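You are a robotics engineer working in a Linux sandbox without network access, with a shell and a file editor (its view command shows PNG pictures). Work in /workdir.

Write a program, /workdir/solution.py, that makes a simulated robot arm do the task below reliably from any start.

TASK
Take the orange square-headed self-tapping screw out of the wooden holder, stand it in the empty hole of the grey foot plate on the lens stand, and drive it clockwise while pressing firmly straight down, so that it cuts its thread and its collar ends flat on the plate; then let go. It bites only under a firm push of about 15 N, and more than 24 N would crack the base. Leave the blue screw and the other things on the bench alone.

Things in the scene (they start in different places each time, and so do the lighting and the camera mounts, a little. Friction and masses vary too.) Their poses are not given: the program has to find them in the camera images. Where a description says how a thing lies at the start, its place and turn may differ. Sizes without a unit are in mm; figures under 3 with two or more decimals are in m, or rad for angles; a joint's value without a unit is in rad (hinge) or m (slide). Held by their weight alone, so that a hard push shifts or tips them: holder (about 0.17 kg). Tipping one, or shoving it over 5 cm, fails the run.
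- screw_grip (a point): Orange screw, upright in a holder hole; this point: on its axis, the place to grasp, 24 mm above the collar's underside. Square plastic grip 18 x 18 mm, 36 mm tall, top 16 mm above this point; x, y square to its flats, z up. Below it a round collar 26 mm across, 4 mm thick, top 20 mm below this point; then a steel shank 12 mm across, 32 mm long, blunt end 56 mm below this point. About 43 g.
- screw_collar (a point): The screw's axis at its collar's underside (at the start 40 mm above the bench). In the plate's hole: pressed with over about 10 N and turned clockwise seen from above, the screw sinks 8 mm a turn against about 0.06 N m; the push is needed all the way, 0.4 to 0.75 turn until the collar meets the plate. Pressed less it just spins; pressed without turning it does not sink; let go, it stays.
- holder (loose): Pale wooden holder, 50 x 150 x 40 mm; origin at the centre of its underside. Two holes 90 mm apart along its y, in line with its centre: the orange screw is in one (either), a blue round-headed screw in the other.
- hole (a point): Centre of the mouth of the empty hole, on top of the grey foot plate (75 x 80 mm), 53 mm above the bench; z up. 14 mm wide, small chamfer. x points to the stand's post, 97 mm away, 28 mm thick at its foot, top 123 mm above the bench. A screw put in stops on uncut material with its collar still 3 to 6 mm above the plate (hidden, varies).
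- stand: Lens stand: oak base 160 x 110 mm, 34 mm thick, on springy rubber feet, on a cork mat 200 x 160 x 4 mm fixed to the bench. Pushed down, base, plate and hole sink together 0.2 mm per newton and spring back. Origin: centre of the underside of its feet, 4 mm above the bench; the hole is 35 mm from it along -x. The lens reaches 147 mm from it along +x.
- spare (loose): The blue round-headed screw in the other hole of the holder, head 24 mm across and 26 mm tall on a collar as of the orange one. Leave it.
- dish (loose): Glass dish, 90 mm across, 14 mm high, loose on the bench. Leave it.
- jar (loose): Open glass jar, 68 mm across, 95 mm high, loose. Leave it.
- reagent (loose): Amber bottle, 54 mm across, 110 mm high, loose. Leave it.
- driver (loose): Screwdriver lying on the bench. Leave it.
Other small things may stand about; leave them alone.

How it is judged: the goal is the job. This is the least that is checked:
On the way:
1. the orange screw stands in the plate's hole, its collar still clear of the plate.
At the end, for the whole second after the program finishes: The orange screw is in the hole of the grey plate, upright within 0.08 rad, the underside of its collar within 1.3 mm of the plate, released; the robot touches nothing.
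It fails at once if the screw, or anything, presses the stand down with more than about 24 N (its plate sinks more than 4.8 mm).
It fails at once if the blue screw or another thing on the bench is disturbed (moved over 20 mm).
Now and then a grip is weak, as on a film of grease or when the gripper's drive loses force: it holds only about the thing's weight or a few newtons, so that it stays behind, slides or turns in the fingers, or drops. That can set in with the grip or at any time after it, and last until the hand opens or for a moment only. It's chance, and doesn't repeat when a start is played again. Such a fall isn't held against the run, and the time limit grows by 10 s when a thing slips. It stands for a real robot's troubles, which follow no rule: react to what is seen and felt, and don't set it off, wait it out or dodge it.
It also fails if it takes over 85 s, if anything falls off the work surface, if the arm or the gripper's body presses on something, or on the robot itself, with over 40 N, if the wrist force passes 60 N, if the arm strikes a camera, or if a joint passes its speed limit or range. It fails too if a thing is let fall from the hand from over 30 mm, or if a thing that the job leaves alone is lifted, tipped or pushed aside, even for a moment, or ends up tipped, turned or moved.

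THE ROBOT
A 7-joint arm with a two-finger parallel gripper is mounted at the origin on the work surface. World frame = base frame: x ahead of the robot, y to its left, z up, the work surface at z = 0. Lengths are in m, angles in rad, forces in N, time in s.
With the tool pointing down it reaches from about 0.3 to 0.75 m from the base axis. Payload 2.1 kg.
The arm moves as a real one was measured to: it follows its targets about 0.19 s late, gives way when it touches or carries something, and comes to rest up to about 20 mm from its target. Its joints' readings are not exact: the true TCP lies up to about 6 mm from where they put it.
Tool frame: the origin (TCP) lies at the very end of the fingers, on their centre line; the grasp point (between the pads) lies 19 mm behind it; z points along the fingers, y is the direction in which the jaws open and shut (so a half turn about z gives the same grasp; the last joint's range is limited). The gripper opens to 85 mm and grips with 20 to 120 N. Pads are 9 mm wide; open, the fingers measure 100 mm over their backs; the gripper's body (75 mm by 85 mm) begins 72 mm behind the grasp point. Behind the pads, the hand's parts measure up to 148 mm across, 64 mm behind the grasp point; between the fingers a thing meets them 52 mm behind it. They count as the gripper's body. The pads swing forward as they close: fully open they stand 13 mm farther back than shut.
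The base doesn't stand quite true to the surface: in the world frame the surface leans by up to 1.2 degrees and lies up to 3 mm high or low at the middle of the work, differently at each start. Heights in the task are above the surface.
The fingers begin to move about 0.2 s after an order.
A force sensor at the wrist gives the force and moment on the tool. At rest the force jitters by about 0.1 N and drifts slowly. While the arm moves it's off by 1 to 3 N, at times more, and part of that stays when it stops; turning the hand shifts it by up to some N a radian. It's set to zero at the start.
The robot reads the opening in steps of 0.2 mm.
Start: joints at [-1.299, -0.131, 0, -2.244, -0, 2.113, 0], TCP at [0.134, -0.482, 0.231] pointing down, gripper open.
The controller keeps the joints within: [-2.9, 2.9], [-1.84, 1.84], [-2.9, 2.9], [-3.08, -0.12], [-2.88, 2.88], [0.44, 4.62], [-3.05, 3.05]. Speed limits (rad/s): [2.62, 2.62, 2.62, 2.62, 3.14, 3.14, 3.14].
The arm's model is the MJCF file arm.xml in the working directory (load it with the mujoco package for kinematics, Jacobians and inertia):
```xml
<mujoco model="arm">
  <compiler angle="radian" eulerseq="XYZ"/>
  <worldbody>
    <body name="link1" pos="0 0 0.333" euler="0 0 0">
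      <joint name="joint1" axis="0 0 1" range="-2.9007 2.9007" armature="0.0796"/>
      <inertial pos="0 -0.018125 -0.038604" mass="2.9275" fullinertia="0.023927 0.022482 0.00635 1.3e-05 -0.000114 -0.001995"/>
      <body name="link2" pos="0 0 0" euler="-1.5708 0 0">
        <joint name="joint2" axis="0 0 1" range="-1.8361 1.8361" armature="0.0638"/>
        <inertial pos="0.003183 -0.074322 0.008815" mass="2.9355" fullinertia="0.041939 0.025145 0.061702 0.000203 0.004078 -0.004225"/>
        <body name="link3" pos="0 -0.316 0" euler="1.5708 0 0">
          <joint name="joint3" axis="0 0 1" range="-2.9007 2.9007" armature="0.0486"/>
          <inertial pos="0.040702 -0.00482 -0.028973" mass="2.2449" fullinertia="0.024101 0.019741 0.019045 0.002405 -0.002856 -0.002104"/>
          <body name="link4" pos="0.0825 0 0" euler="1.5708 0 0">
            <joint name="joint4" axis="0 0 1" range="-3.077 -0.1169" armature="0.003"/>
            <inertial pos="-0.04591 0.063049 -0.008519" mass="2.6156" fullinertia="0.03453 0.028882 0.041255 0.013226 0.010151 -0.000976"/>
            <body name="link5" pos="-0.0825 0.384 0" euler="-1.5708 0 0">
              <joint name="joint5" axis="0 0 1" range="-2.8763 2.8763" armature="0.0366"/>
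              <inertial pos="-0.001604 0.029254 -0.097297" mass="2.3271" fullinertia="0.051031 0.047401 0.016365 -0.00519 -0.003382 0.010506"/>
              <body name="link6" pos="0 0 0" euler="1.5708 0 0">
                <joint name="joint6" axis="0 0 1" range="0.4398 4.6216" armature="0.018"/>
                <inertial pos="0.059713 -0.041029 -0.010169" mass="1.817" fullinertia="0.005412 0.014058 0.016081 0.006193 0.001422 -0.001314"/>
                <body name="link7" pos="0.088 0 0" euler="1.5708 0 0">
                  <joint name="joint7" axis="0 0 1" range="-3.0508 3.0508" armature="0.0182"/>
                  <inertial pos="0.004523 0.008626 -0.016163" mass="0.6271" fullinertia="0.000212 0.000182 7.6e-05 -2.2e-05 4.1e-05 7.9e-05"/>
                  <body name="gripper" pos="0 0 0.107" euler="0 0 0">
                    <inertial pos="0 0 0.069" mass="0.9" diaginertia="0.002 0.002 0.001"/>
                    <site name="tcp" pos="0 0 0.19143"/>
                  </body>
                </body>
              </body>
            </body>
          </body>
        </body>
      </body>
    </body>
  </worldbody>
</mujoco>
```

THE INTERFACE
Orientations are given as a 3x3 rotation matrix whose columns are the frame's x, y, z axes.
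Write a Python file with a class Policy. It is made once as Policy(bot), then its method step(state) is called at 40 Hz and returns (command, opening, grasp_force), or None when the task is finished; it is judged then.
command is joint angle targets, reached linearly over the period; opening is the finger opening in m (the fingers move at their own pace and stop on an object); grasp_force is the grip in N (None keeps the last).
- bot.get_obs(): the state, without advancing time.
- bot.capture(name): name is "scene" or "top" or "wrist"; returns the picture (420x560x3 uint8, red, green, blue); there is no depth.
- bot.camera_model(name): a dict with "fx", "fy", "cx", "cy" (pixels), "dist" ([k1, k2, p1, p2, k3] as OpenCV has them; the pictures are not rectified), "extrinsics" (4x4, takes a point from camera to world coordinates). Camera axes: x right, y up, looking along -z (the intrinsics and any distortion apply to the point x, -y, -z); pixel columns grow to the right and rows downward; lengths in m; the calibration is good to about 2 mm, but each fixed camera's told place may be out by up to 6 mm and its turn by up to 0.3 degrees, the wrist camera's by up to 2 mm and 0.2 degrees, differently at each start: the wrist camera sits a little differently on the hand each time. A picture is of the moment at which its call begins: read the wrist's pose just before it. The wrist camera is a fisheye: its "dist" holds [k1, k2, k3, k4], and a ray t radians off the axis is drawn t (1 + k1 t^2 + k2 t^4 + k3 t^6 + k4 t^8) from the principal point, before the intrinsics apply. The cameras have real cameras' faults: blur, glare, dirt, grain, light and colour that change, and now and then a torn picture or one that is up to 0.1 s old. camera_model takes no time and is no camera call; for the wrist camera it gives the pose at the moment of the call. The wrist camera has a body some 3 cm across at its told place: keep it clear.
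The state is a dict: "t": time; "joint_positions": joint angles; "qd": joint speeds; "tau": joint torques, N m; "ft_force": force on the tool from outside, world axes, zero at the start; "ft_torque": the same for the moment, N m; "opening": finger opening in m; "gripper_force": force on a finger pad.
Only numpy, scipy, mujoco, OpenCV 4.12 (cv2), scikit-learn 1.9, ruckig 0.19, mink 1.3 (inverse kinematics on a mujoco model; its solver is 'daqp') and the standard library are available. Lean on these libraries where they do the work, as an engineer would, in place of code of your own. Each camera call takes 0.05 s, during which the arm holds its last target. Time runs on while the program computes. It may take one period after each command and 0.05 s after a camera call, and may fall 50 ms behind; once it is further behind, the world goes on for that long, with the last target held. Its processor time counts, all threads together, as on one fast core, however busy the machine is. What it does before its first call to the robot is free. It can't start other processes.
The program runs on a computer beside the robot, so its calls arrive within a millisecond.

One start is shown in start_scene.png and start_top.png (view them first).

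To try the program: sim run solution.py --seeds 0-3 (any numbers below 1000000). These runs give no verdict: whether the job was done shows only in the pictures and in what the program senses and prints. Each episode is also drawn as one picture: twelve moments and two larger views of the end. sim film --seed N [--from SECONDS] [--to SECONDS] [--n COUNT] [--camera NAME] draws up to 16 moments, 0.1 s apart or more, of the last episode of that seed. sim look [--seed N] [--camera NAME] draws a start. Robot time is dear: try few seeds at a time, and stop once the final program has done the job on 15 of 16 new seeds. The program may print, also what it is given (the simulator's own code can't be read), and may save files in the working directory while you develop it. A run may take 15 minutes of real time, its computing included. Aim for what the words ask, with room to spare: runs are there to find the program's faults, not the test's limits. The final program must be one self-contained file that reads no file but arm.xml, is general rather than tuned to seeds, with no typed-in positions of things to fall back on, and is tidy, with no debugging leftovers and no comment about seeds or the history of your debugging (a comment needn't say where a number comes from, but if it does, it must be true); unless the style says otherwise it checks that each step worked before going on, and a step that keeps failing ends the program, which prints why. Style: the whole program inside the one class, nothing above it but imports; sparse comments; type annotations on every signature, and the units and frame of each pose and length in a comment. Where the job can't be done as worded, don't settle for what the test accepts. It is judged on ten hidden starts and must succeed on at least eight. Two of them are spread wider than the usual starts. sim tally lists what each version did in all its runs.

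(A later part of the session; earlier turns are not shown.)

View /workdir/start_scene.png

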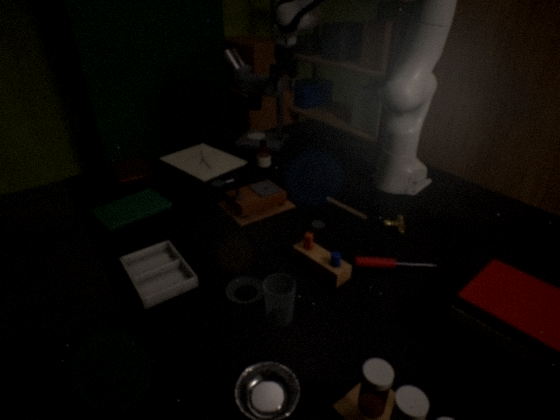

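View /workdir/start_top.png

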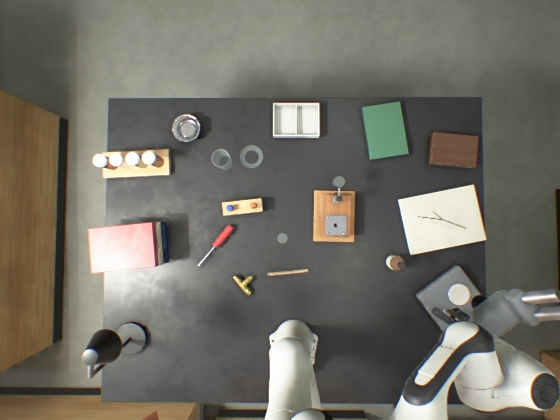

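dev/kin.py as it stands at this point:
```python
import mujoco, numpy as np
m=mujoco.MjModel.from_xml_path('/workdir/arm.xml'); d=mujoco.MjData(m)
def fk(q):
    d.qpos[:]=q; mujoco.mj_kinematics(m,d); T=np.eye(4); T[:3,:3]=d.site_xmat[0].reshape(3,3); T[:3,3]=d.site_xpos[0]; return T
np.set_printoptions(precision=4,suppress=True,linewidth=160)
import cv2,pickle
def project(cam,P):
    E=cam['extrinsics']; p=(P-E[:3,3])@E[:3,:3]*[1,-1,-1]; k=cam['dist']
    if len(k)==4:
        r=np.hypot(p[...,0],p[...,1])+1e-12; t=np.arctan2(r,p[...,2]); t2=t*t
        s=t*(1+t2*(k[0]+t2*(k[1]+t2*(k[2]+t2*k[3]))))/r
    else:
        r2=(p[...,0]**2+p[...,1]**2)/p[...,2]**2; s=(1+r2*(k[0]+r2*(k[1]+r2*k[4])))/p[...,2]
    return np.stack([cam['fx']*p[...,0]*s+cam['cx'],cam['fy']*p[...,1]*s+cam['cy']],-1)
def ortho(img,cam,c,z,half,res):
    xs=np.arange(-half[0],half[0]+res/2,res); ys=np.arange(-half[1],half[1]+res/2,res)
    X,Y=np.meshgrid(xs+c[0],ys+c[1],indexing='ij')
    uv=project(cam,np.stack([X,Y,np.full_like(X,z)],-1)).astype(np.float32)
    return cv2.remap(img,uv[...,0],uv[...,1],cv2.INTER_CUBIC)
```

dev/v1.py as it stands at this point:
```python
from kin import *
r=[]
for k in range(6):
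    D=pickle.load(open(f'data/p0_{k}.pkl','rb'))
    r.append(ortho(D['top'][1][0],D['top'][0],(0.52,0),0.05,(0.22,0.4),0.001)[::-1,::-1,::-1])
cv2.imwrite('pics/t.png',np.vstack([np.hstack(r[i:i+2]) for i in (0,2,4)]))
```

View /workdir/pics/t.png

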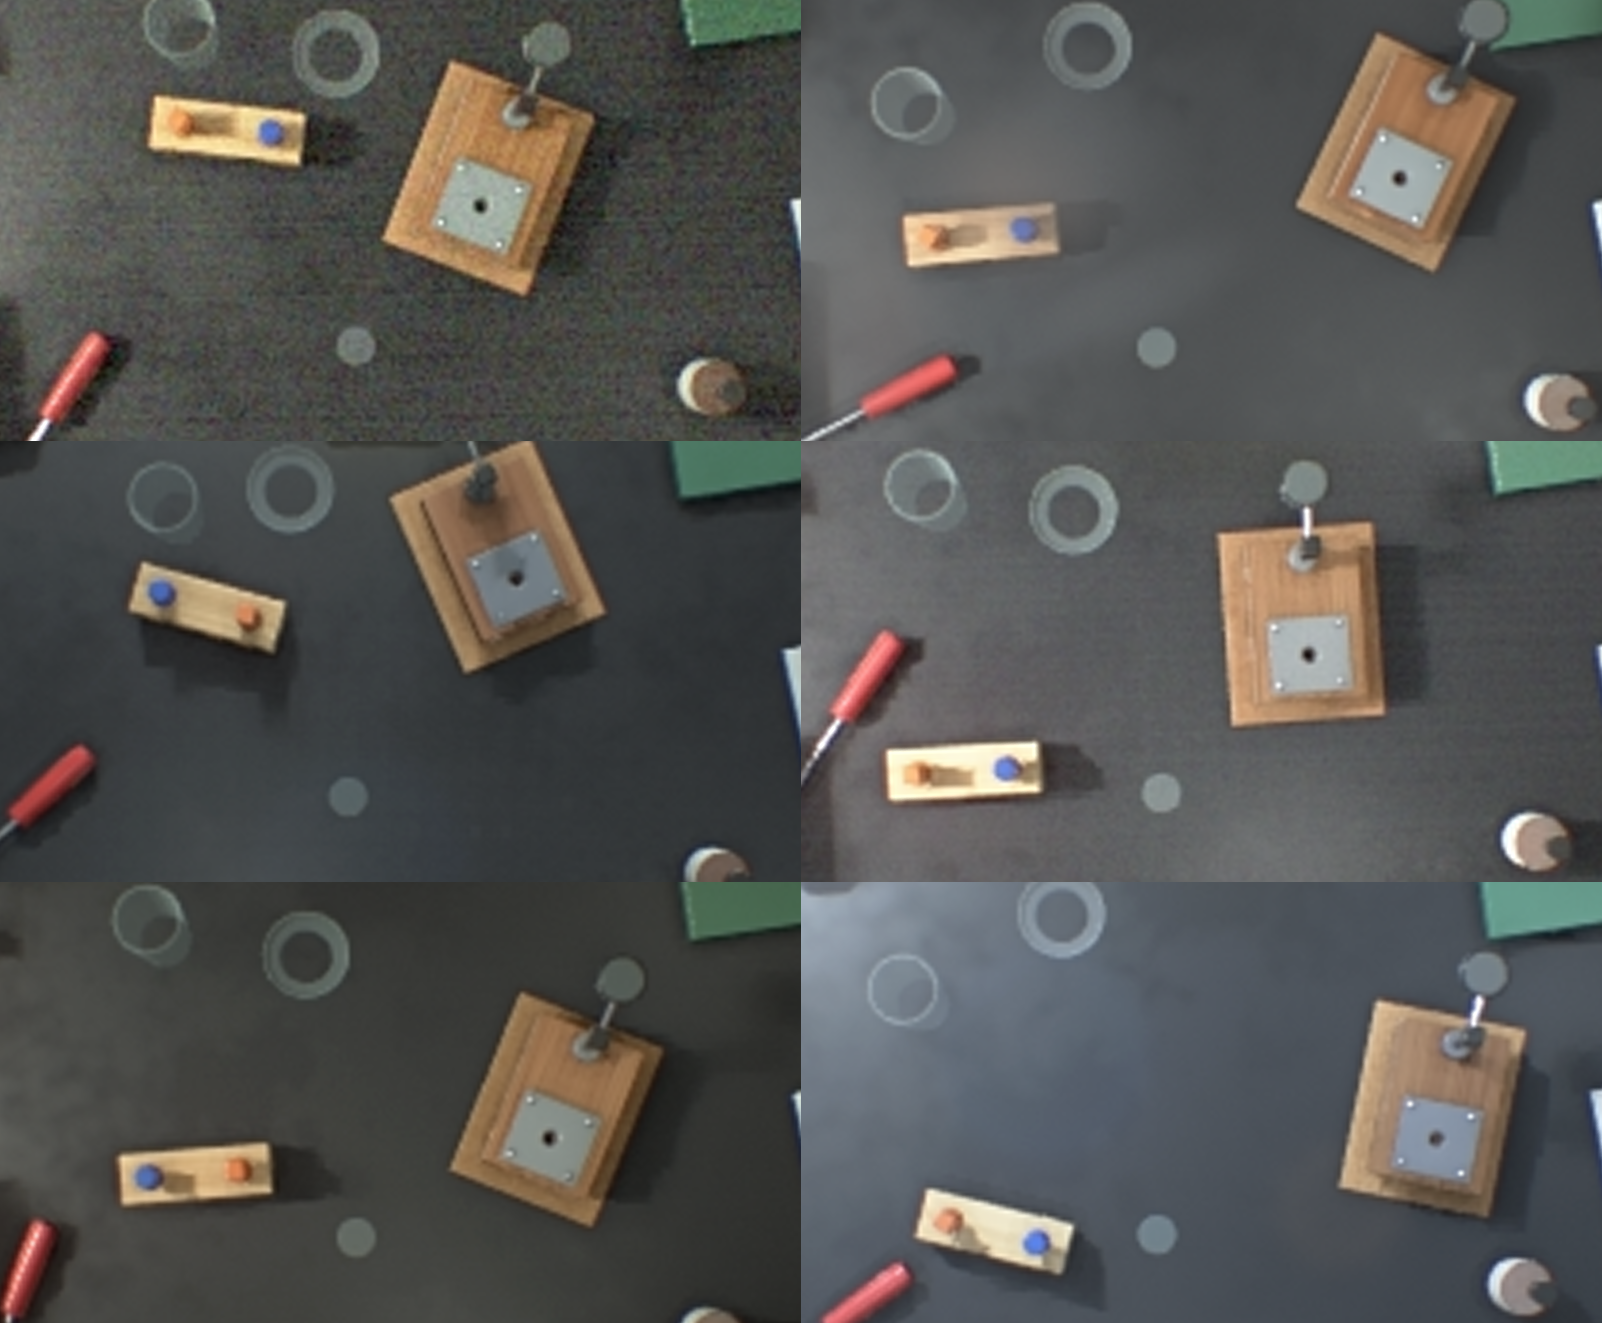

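```bash
cd /workdir; cat > dev/coarse.py <<'E'
import numpy as np, cv2
RES=0.003
def feats(im):
    im=im.astype(np.float32); s=im.sum(-1)+40
    return np.dstack([(im[...,0]-im[...,2])/s*3, np.log(s)*0.35])
def paint(parts,half,yaw):
    n=int(half/RES); g=np.arange(-n,n+1)*RES; X,Y=np.meshgrid(g,g,indexing='ij')
    u=X*np.cos(yaw)+Y*np.sin(yaw); v=-X*np.sin(yaw)+Y*np.cos(yaw)
    im=np.full(X.shape+(3,),60,np.float32)
    for x,y,a,b,col in parts:
        im[(np.abs(u-x)<a)&(np.abs(v-y)<b) if b else np.hypot(u-x,v-y)<a]=col
    return feats(cv2.GaussianBlur(im,(0,0),0.8))
STAND=[(0.035,0,0.096,0.077,(165,115,75)),(0,0,0.0375,0.04,(140,145,150)),(0,0,0.007,0,(40,30,25)),(0.097,0,0.014,0,(110,110,110))]
HOLDER=[(0.045,0,0.075,0.025,(215,180,125)),(0,0,0.012,0,(210,115,60)),(0.09,0,0.012,0,(65,80,170))]
def find(F,parts,half):
    best=(-1,)
    for yaw in np.arange(0,6.28,np.radians(7.5)):
        T=paint(parts,half,yaw); r=cv2.matchTemplate(F,T,cv2.TM_CCOEFF_NORMED); _,s,_,(j,i)=cv2.minMaxLoc(r)
        if s>best[0]: best=(s,i+T.shape[0]//2,j+T.shape[0]//2,yaw)
    return best
E
cat > dev/v2.py <<'E'
from kin import *
from coarse import *
import time
for k in range(6):
    D=pickle.load(open(f'data/p0_{k}.pkl','rb'))
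    F=feats(ortho(D['top'][1][0],D['top'][0],(0.52,0),0.053,(0.39,0.54),RES)); t=time.time()
    for P,h in((STAND,.15),(HOLDER,.13)):
        s,i,j,yaw=find(F,P,h); print(k,round(s,2),np.array([0.13+i*RES,-0.54+j*RES,yaw]),end=' | ')
    print(time.time()-t)
E
python dev/v2.py
```

```text
0 0.91 [ 0.532  -0.078   5.8905] | 0 0.86 [0.616  0.219  4.5815] | 0.7044703960418701
1 0.92 [ 0.559  -0.195   5.8905] | 1 0.84 [0.508  0.267  4.7124] | 0.6926891803741455
2 0.92 [ 0.598  -0.111   0.3927] | 2 0.87 [0.565 0.153 1.309] | 0.6843051910400391
3 0.92 [ 0.526  -0.105   0.1309] | 3 0.53 [0.4    0.285  4.8433] | 0.7185995578765869
4 0.92 [ 0.481  -0.147   5.8905] | 4 0.89 [0.454  0.162  1.7017] | 0.689488410949707
5 0.88 [ 0.481  -0.228   6.1523] | 5 0.64 [0.403  0.252  4.4506] | 0.7125964164733887
```

```bash
cd /workdir; cat > dev/probe1.py <<'E'
import numpy as np, cv2, mujoco, mink, pickle, os, time
from ruckig import Ruckig, InputParameter, Trajectory
exec(open('dev/coarse.py').read()); exec(open('dev/kin.py').read())
class Policy:
    def __init__(s,bot):
        s.bot=bot; s.m=mujoco.MjModel.from_xml_path('arm.xml'); s.cfg=mink.Configuration(s.m)
        s.task=mink.FrameTask('tcp','site',1.0,0.5); s.post=mink.PostureTask(s.m,[0,0,0.02,0,0,0,0]); s.post.set_target(np.zeros(7))
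        s.log=[]; s.pics=[]; s.g=s.run(); s.I=np.zeros(7); s.ki=0; s.hist=[]; s.op=0.085
    def ik(s,p):
        c,n=np.cos(p[3]),np.sin(p[3]); R=np.array([[c,n,0],[n,-c,0],[0,0,-1.]])
        s.task.set_target(mink.SE3.from_rotation_and_translation(mink.SO3.from_matrix(R),p[:3]))
        for _ in range(2):
            s.cfg.integrate_inplace(mink.solve_ik(s.cfg,[s.task,s.post],1.0,'daqp',1e-8),1.0)
        return s.cfg.q.copy()
    def step(s,st):
        s.st=st
        try: next(s.g)
        except StopIteration:
            k=len([f for f in os.listdir('data') if f.startswith('p1_')]); pickle.dump((s.log,s.pics,s.info),open(f'data/p1_{k}.pkl','wb')); return None
        t=time.process_time(); q=s.ik(s.p); s.hist=(s.hist+[q])[-8:]
        s.I+=s.ki*0.025*(s.hist[0]-st['joint_positions']); cmd=q+s.I
        s.log.append(dict(st,cmd=cmd,ref=q,p=s.p.copy(),cpu=time.process_time()-t))
        return cmd,s.op,40
    def move(s,p,v=0.3):
        i=InputParameter(4); i.current_position=list(s.p); i.target_position=list(p); i.max_velocity=[v,v,v,1.8]; i.max_acceleration=[.8,.8,.8,5]; i.max_jerk=[5,5,5,30]
        T=Trajectory(4); Ruckig(4).calculate(i,T)
        for t in np.arange(0.025,T.duration+0.025,0.025):
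            s.p=np.array(T.at_time(min(t,T.duration))[0]); yield
    def wait(s,t):
        for _ in range(int(t*40)): yield
    def pic(s,tag):
        q=s.bot.get_obs()['joint_positions']; s.pics.append((tag,q,s.bot.camera_model('wrist'),s.bot.capture('wrist')))
    def run(s):
        q=s.st['joint_positions']; s.cfg.update(q); s.p=np.r_[fk(q)[:3,3],q[0]-q[6]]
        F=feats(ortho(s.bot.capture('top'),s.bot.camera_model('top'),(0.52,0),0.053,(0.39,0.54),RES)); o=[]
        for P,h in((STAND,.15),(HOLDER,.13)):
            sc,i,j,yaw=find(F,P,h); o.append(np.array([0.13+i*RES,-0.54+j*RES,yaw]))
        s.info=o; H,S=o
        yield from s.move([H[0]-.06,H[1],.2,-0.9]); yield from s.move([H[0],H[1],.11,-0.9]); yield from s.wait(.8); s.pic('hole')
        s.ki=2; yield from s.wait(1.5); s.pic('hole')
        yield from s.move([H[0],H[1],.11,2.2]); yield from s.wait(1.); s.pic('hole')
        s.ki=0
        for d in ([.002,0,0],[0,.002,0],[0,0,.002]):
            for sg in (1,-1):
                yield from s.move(s.p+sg*np.r_[d,0]*5,0.01); yield from s.wait(.3)
        s.ki=2
        yield from s.move([H[0],H[1],.17,2.2]); yield from s.move([S[0],S[1],.17,1.8]); yield from s.move([S[0],S[1],.11,1.8]); yield from s.wait(1.); s.pic('screw')
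        yield from s.move([S[0],S[1],.11,0.3]); yield from s.wait(.6); s.pic('screw')
        yield from s.move([S[0],S[1],.11,-1.3]); s.op=0.04; yield from s.wait(1.); s.pic('screw')
E
sim run dev/probe1.py --seeds 0-1
```

```text
seed 0: ran (27.87 s, 0.65 s of it while the program computed)
  peaks (forces smoothed over 0.04 s; joint_speed as a share of its limit): {'wrist_N': 1.92, 'joint_speed': 0.62}
seed 1: ran (27.35 s, 0.68 s of it while the program computed)
  peaks (forces smoothed over 0.04 s; joint_speed as a share of its limit): {'wrist_N': 2.03, 'joint_speed': 0.62}
seed 0 drawn, picture: /workdir/pics/film_8_0.png
seed 1 drawn, picture: /workdir/pics/film_8_1.png
2 run
```

```bash
cd /workdir; cat >> dev/kin.py <<'E'
def plot(name,t,panels,W=1500,H=200):
    cols=[(0,0,220),(0,150,0),(220,0,0),(0,160,200),(200,0,200),(180,160,0),(0,0,0)]; out=[]
    for title,Y in panels:
        Y=np.asarray(Y,float).reshape(len(t),-1); im=np.full((H,W,3),255,np.uint8); lo,hi=np.nanmin(Y),np.nanmax(Y)+1e-9
        X=(t-t[0])/(t[-1]-t[0])*(W-1)
        for s in range(int(t[0])+1,int(t[-1])+1):
            x=int((s-t[0])/(t[-1]-t[0])*(W-1)); cv2.line(im,(x,0),(x,H),(230,230,230)); cv2.putText(im,str(s),(x,H-3),0,.35,(90,90,90))
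        y0=int(H-8-(0-lo)/(hi-lo)*(H-16)); cv2.line(im,(0,y0),(W,y0),(170,170,170))
        for k in range(Y.shape[1]): cv2.polylines(im,[np.c_[X,H-8-(Y[:,k]-lo)/(hi-lo)*(H-16)].astype(np.int32)],False,cols[k%7],1,cv2.LINE_AA)
        cv2.putText(im,f'{title} [{lo:.4g},{hi:.4g}]',(5,14),0,.5,(0,0,0)); im[-1]=0; out.append(im)
    cv2.imwrite(name,np.vstack(out))
E
cat > dev/v3.py <<'E'
from kin import *
ims=[]
for k in (0,1):
    log,pics,info=pickle.load(open(f'data/p1_{k}.pkl','rb')); print(info)
    A=lambda n:np.array([l[n] for l in log]); t=A('t'); q=A('joint_positions'); cmd=A('cmd'); print('cpu',A('cpu').mean())
    x=np.array([fk(a)[:3,3] for a in q]); xc=np.array([fk(a)[:3,3] for a in cmd]); p=A('p')
    g=[]
    for a in q:
        d.qpos[:]=a; d.qvel[:]=0; mujoco.mj_forward(m,d); g.append(d.qfrc_bias.copy())
    tau=A('tau')-np.array(g)
    plot(f'pics/d{k}.png',t,[('x-ref mm',np.clip((x-p[:,:3])*1e3,-15,15)),('cmd-q',np.clip(cmd-q,-.04,.04)),('tau-g',np.clip(tau,-4,4)),('F',A('ft_force')),('M',A('ft_torque')),('qd',np.clip(A('qd'),-.1,.1))])
    for tag,qq,cam,im in pics: ims.append(im[...,::-1])
cv2.imwrite('pics/t.png',np.vstack([np.hstack(ims[i:i+3]) for i in (0,3,6,9)]))
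E
python dev/v3.py
```

View /workdir/pics/t.png

View /workdir/pics/d0.png

```text
[array([ 0.559 , -0.195 ,  5.8905]), array([0.508 , 0.267 , 4.7124])]
cpu 0.0003243426979472171
[array([ 0.598 , -0.111 ,  0.3927]), array([0.565, 0.153, 1.309])]
cpu 0.0003117837442557411
```

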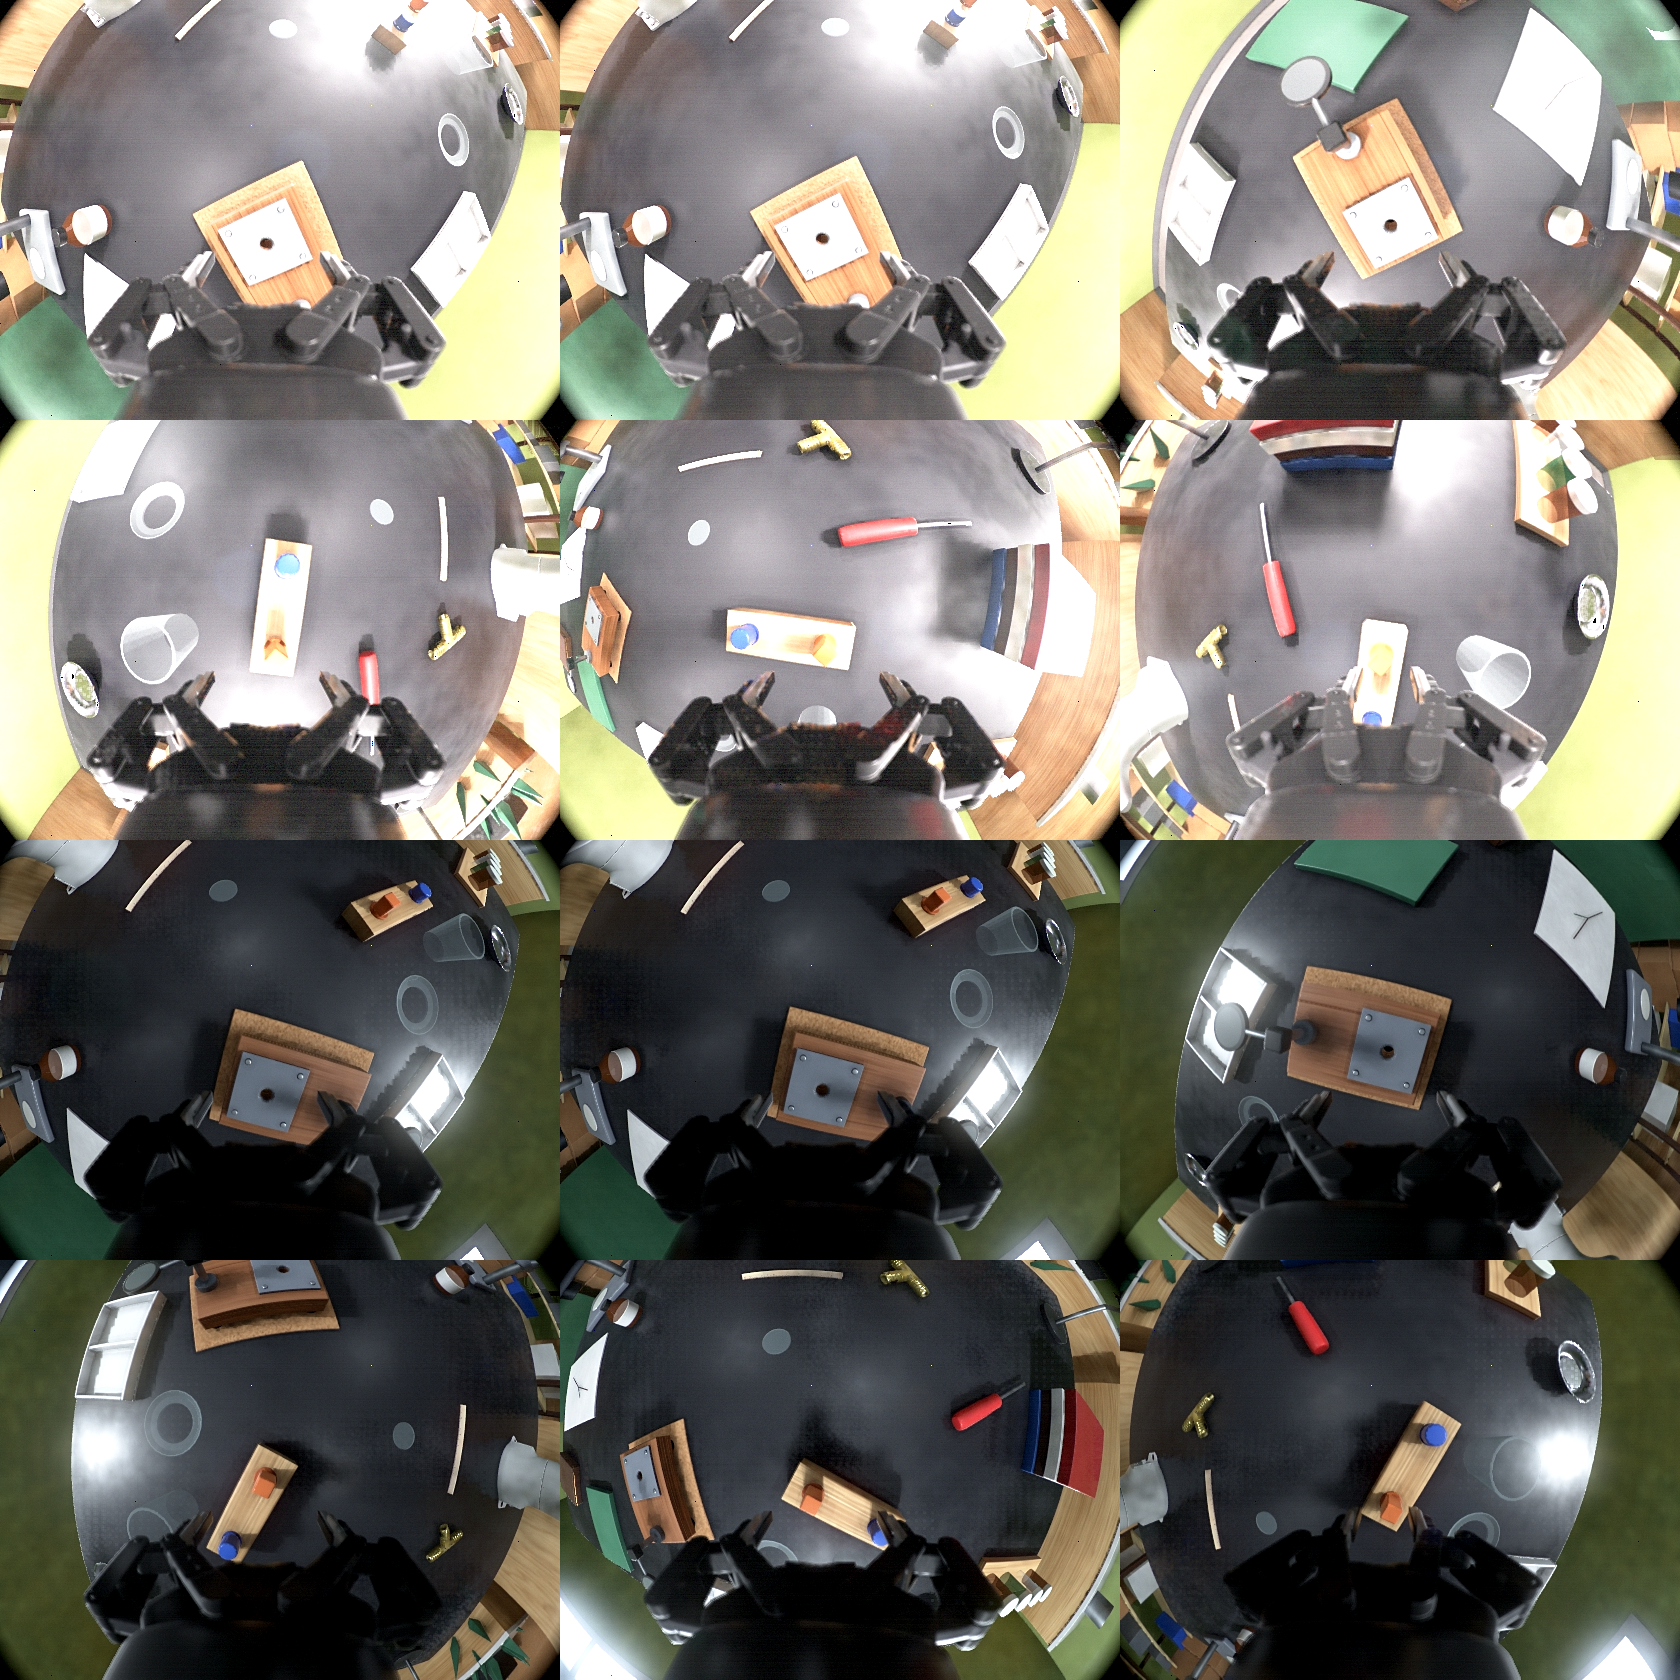

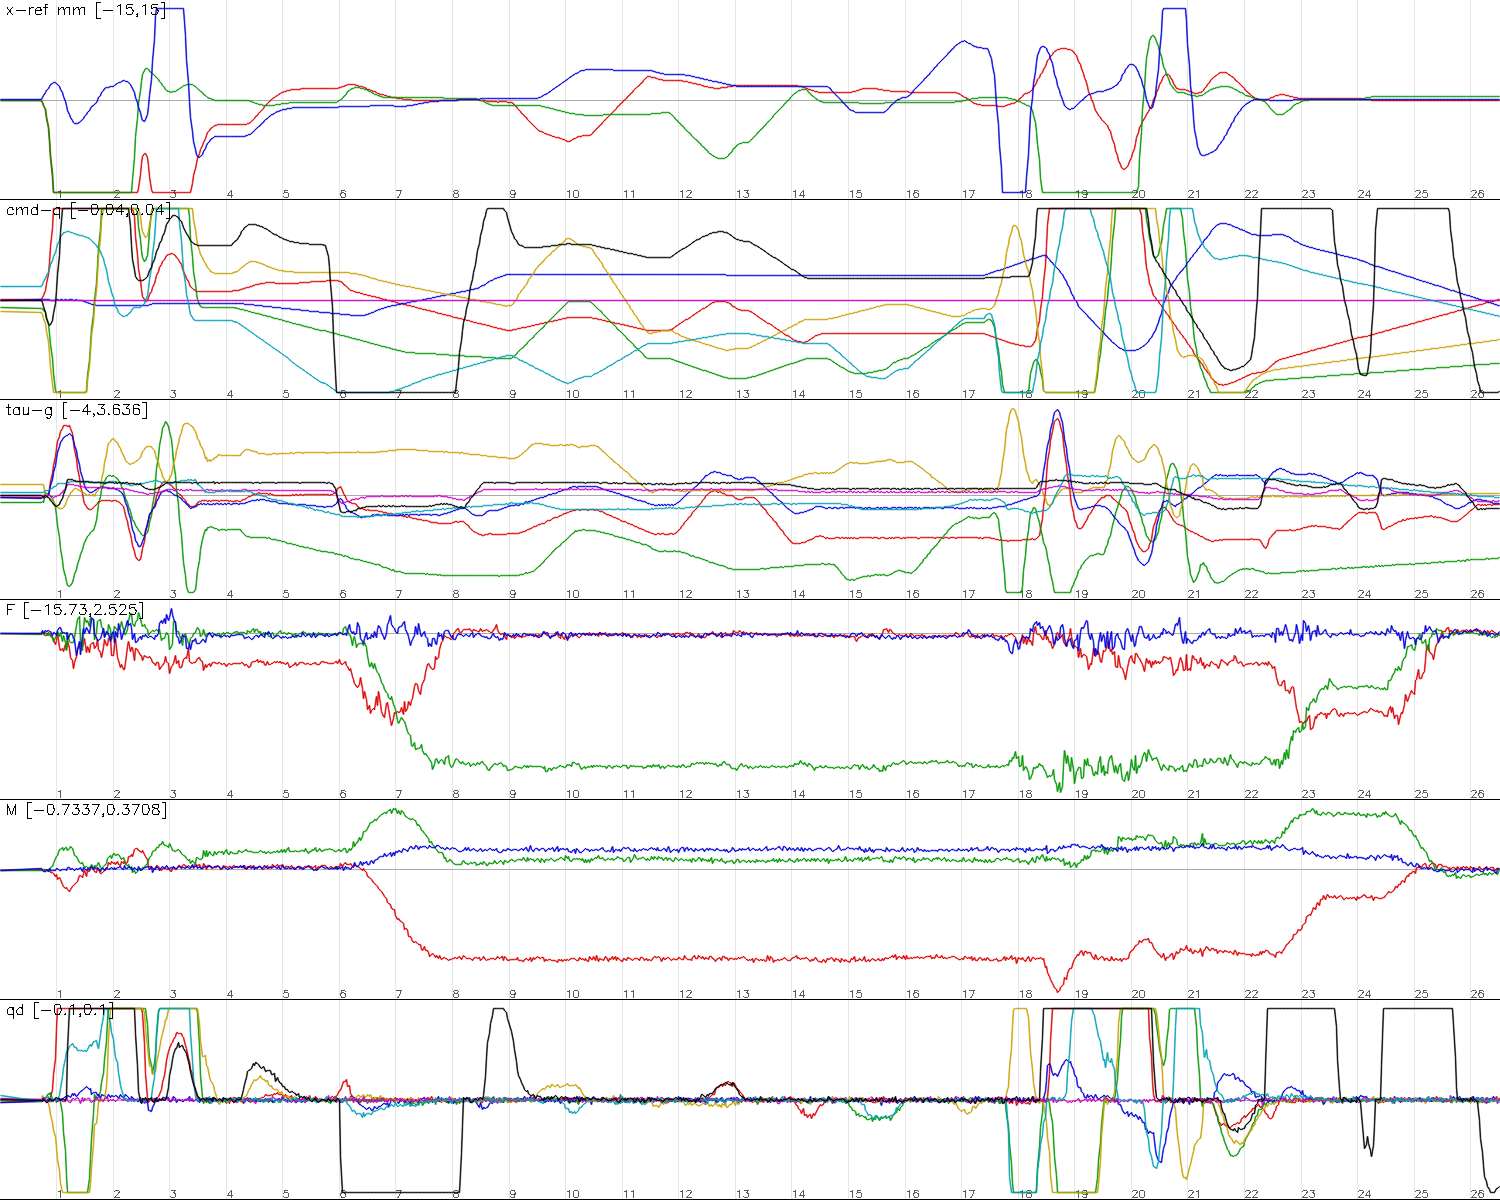

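```bash
cd /workdir; cat > dev/id.py <<'E'
from kin import *
from scipy.optimize import least_squares
for k in (0,1):
    log,pics,info=pickle.load(open(f'data/p1_{k}.pkl','rb'))
    A=lambda n:np.array([l[n] for l in log]); t=A('t'); q=A('joint_positions'); cmd=A('cmd'); qd=A('qd'); tau=A('tau')
    Js=[];g=[];Ms=[]
    for a,v in zip(q,qd):
        d.qpos[:]=a; d.qvel[:]=v; mujoco.mj_forward(m,d); g.append(d.qfrc_bias.copy()); J=np.zeros((6,7)); mujoco.mj_jac(m,d,J[:3],J[3:],d.xpos[-1],m.nbody-1); Js.append(J)
        M=np.zeros((7,7))
        for i in range(7): mujoco.mj_mulM(m,d,M[i],np.eye(7)[i])
        Ms.append(M)
    Js=np.array(Js); y=tau-np.array(g); Ms=np.array(Ms)
    for lag in (1,2,3):
        e=np.roll(cmd,lag,0)-q; rows=[];Y=[]
        for i in range(10,len(t)):
            J=Js[i]; Jt=J[:3].T@J[:3]; Jr=J[3:].T@J[3:]
            rows.append(np.c_[np.diag(e[i]),Jt@e[i],Jr@e[i],-np.diag(qd[i]),-Jt@qd[i],-Jr@qd[i],np.eye(7)]); Y.append(y[i])
        X=np.vstack(rows);Y=np.concatenate(Y); c=np.linalg.lstsq(X,Y,rcond=None)[0]
        print(k,lag,'rms',(X@c-Y).reshape(-1,7).std(0),'\n K',c[:9],'\n D',c[9:18],'\n b',c[18:])
    qdd=np.gradient(qd,t,axis=0); f=y-np.einsum('nij,nj->ni',Ms,qdd)
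    im=np.full((600,1600,3),255,np.uint8)
    for j in range(7):
        ox,oy=(j%4)*400+200,(j//4)*300+150; s=40 if j<4 else 150
        cv2.line(im,(ox-190,oy),(ox+190,oy),(0,0,0));cv2.line(im,(ox,oy-140),(ox,oy+140),(0,0,0))
        for a,b in zip(qd[:,j],f[:,j]): cv2.circle(im,(int(ox+np.arcsinh(a/.01)*32),int(oy-b*s)),1,(200,0,0))
    cv2.imwrite(f'pics/f{k}.png',im)
    print(np.c_[t,q][170:360:10])
cv2.imwrite('pics/t.png',np.vstack([cv2.imread(f'pics/f{k}.png') for k in (0,1)]))
E
python dev/id.py
```

View /workdir/pics/t.png

```text
0 1 rms [0.2861 0.3374 0.2158 0.3063 0.0889 0.1434 0.2295] 
 K [ 31.1524  25.4121  50.9504  25.2383 505.9799  24.2424   4.3729 223.195    5.0275] 
 D [ 6.4708  4.3934  2.1993  6.0585 -4.8461  3.0657  0.6441 32.3496  0.9993] 
 b [-0.6437 -0.8217 -0.4889  0.4719  0.1443  0.0841  0.1585]
0 2 rms [0.211  0.26   0.1681 0.2192 0.0712 0.0971 0.1816] 
 K [ 34.7125  27.1039  51.3112  27.3006 381.6655  25.062    6.6475 276.341    7.8392] 
 D [ 6.3135  5.2024  3.4     6.574  -3.9429  2.9502  0.9621 35.3986  1.3881] 
 b [-0.5592 -0.5146 -0.4398  0.3315  0.1046  0.0653  0.1026]
0 3 rms [0.128  0.1749 0.1156 0.1314 0.0409 0.0495 0.1022] 
 K [ 37.8212  28.9957  50.963   28.5712 201.4076  24.9126   8.9548 338.6523  12.0573] 
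 D [ 5.8669  6.1539  4.1995  6.7359 -2.551   2.5635  1.1752 37.1159  1.8592] 
 b [-0.4595 -0.1549 -0.3652  0.1584  0.0457  0.0261  0.0291]
[[ 5.     -0.3373  0.2903  0.0013 -2.0434  0.      2.3383  0.5617]
 [ 5.25   -0.3368  0.2903  0.0013 -2.0426 -0.      2.3383  0.5641]
 [ 5.5    -0.3367  0.2903  0.0013 -2.0424  0.      2.3383  0.5646]
 [ 5.8    -0.3367  0.2903  0.0013 -2.0424  0.      2.3383  0.5647]
 [ 6.05   -0.3355  0.2903  0.0013 -2.0424 -0.      2.3383  0.5611]
 [ 6.3    -0.3325  0.2903  0.0013 -2.042  -0.      2.3366  0.3483]
 [ 6.55   -0.3325  0.2903 -0.0001 -2.0408  0.      2.3328 -0.0929]
 [ 6.8    -0.3325  0.2903 -0.0019 -2.0401 -0.      2.33   -0.5801]
 [ 7.05   -0.3325  0.2903 -0.0022 -2.04   -0.      2.3282 -1.0582]
 [ 7.3    -0.3325  0.2898 -0.0023 -2.04   -0.      2.3269 -1.5217]
 [ 7.55   -0.3325  0.2889 -0.0024 -2.04    0.      2.326  -1.9763]
 [ 7.8    -0.3325  0.2885 -0.0024 -2.04   -0.      2.3259 -2.389 ]
 [ 8.05   -0.3325  0.2883 -0.0025 -2.04   -0.      2.3259 -2.5821]
 [ 8.3    -0.3325  0.2881 -0.0025 -2.04    0.      2.3259 -2.5987]
 [ 8.55   -0.3325  0.2879 -0.0034 -2.04    0.      2.3259 -2.5986]
 [ 8.8    -0.3325  0.2879 -0.0044 -2.04    0.      2.3259 -2.5799]
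 [ 9.1    -0.3325  0.2879 -0.0044 -2.04    0.      2.3259 -2.553 ]
 [ 9.35   -0.3325  0.2879 -0.0044 -2.04    0.      2.3259 -2.5476]
 [ 9.6    -0.3325  0.2879 -0.0044 -2.0388 -0.      2.3259 -2.5466]]
1 1 rms [0.2963 0.3088 0.2101 0.2799 0.0849 0.1374 0.2362] 
 K [ 33.9101  22.7439  47.4874  21.3843 678.4866  24.3472   4.0039 230.4016   5.253 ] 
 D [ 7.1491  3.7873  3.2938  4.805   0.0683  3.0321  0.641  33.249   0.9685] 
 b [-0.1281 -0.6019 -0.0593  0.6476  0.157   0.0804  0.1578]
1 2 rms [0.2193 0.2251 0.1679 0.1972 0.0689 0.0955 0.1879] 
 K [ 38.5868  24.4617  46.5845  23.7701 542.0401  25.5606   6.7198 281.5749   7.5123] 
 D [ 7.0283  4.5242  2.8039  5.418  -0.2645  3.0085  1.0317 36.201   1.2677] 
 b [-0.051  -0.2955 -0.0085  0.4893  0.1242  0.0826  0.1051]
1 3 rms [0.1485 0.1325 0.1397 0.1124 0.0428 0.0519 0.1084] 
 K [ 42.6493  26.9891  45.3698  25.1979 379.2176  26.0671   9.9645 339.6463  10.6513] 
 D [ 6.5482  5.5067  1.7807  5.6343 -0.8052  2.7398  1.374  37.6571  1.5926] 
 b [0.0338 0.0611 0.0573 0.3109 0.0812 0.0677 0.0371]
[[ 5.025  -0.1858  0.3326  0.0021 -1.9803 -0.      2.3171  0.7119]
 [ 5.275  -0.1853  0.3326  0.0021 -1.9787  0.      2.3171  0.7155]
 [ 5.525  -0.1853  0.3326  0.0021 -1.9783 -0.      2.3171  0.7166]
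 [ 5.775  -0.1852  0.3326  0.0021 -1.9782  0.      2.3171  0.7169]
 [ 6.075  -0.185   0.3326  0.002  -1.9782  0.      2.317   0.7169]
 [ 6.325  -0.1817  0.3326  0.0019 -1.9773 -0.      2.3137  0.6485]
 [ 6.575  -0.1808  0.3326  0.0003 -1.9762 -0.      2.3103  0.2924]
 [ 6.825  -0.1808  0.3326 -0.0024 -1.9755 -0.      2.3082 -0.185 ]
 [ 7.075  -0.1808  0.3326 -0.0026 -1.9754  0.      2.3068 -0.6695]
 [ 7.325  -0.1808  0.3326 -0.0026 -1.9754 -0.      2.3057 -1.1397]
 [ 7.575  -0.1808  0.3325 -0.0026 -1.9754 -0.      2.305  -1.598 ]
 [ 7.825  -0.1808  0.332  -0.0026 -1.9754  0.      2.3045 -2.0461]
 [ 8.075  -0.1808  0.3313 -0.0026 -1.9754  0.      2.3044 -2.3679]
 [ 8.325  -0.1808  0.3308 -0.0026 -1.9754 -0.      2.3044 -2.4466]
 [ 8.575  -0.1808  0.3307 -0.0026 -1.9754  0.      2.3044 -2.4469]
 [ 8.825  -0.1808  0.3306 -0.0026 -1.9754 -0.      2.3044 -2.4396]
 [ 9.075  -0.1808  0.3306 -0.0027 -1.9754  0.      2.3044 -2.414 ]
 [ 9.375  -0.1808  0.3305 -0.0027 -1.9754 -0.      2.3044 -2.3961]
 [ 9.625  -0.1808  0.3305 -0.0026 -1.975   0.      2.3044 -2.3942]]
```

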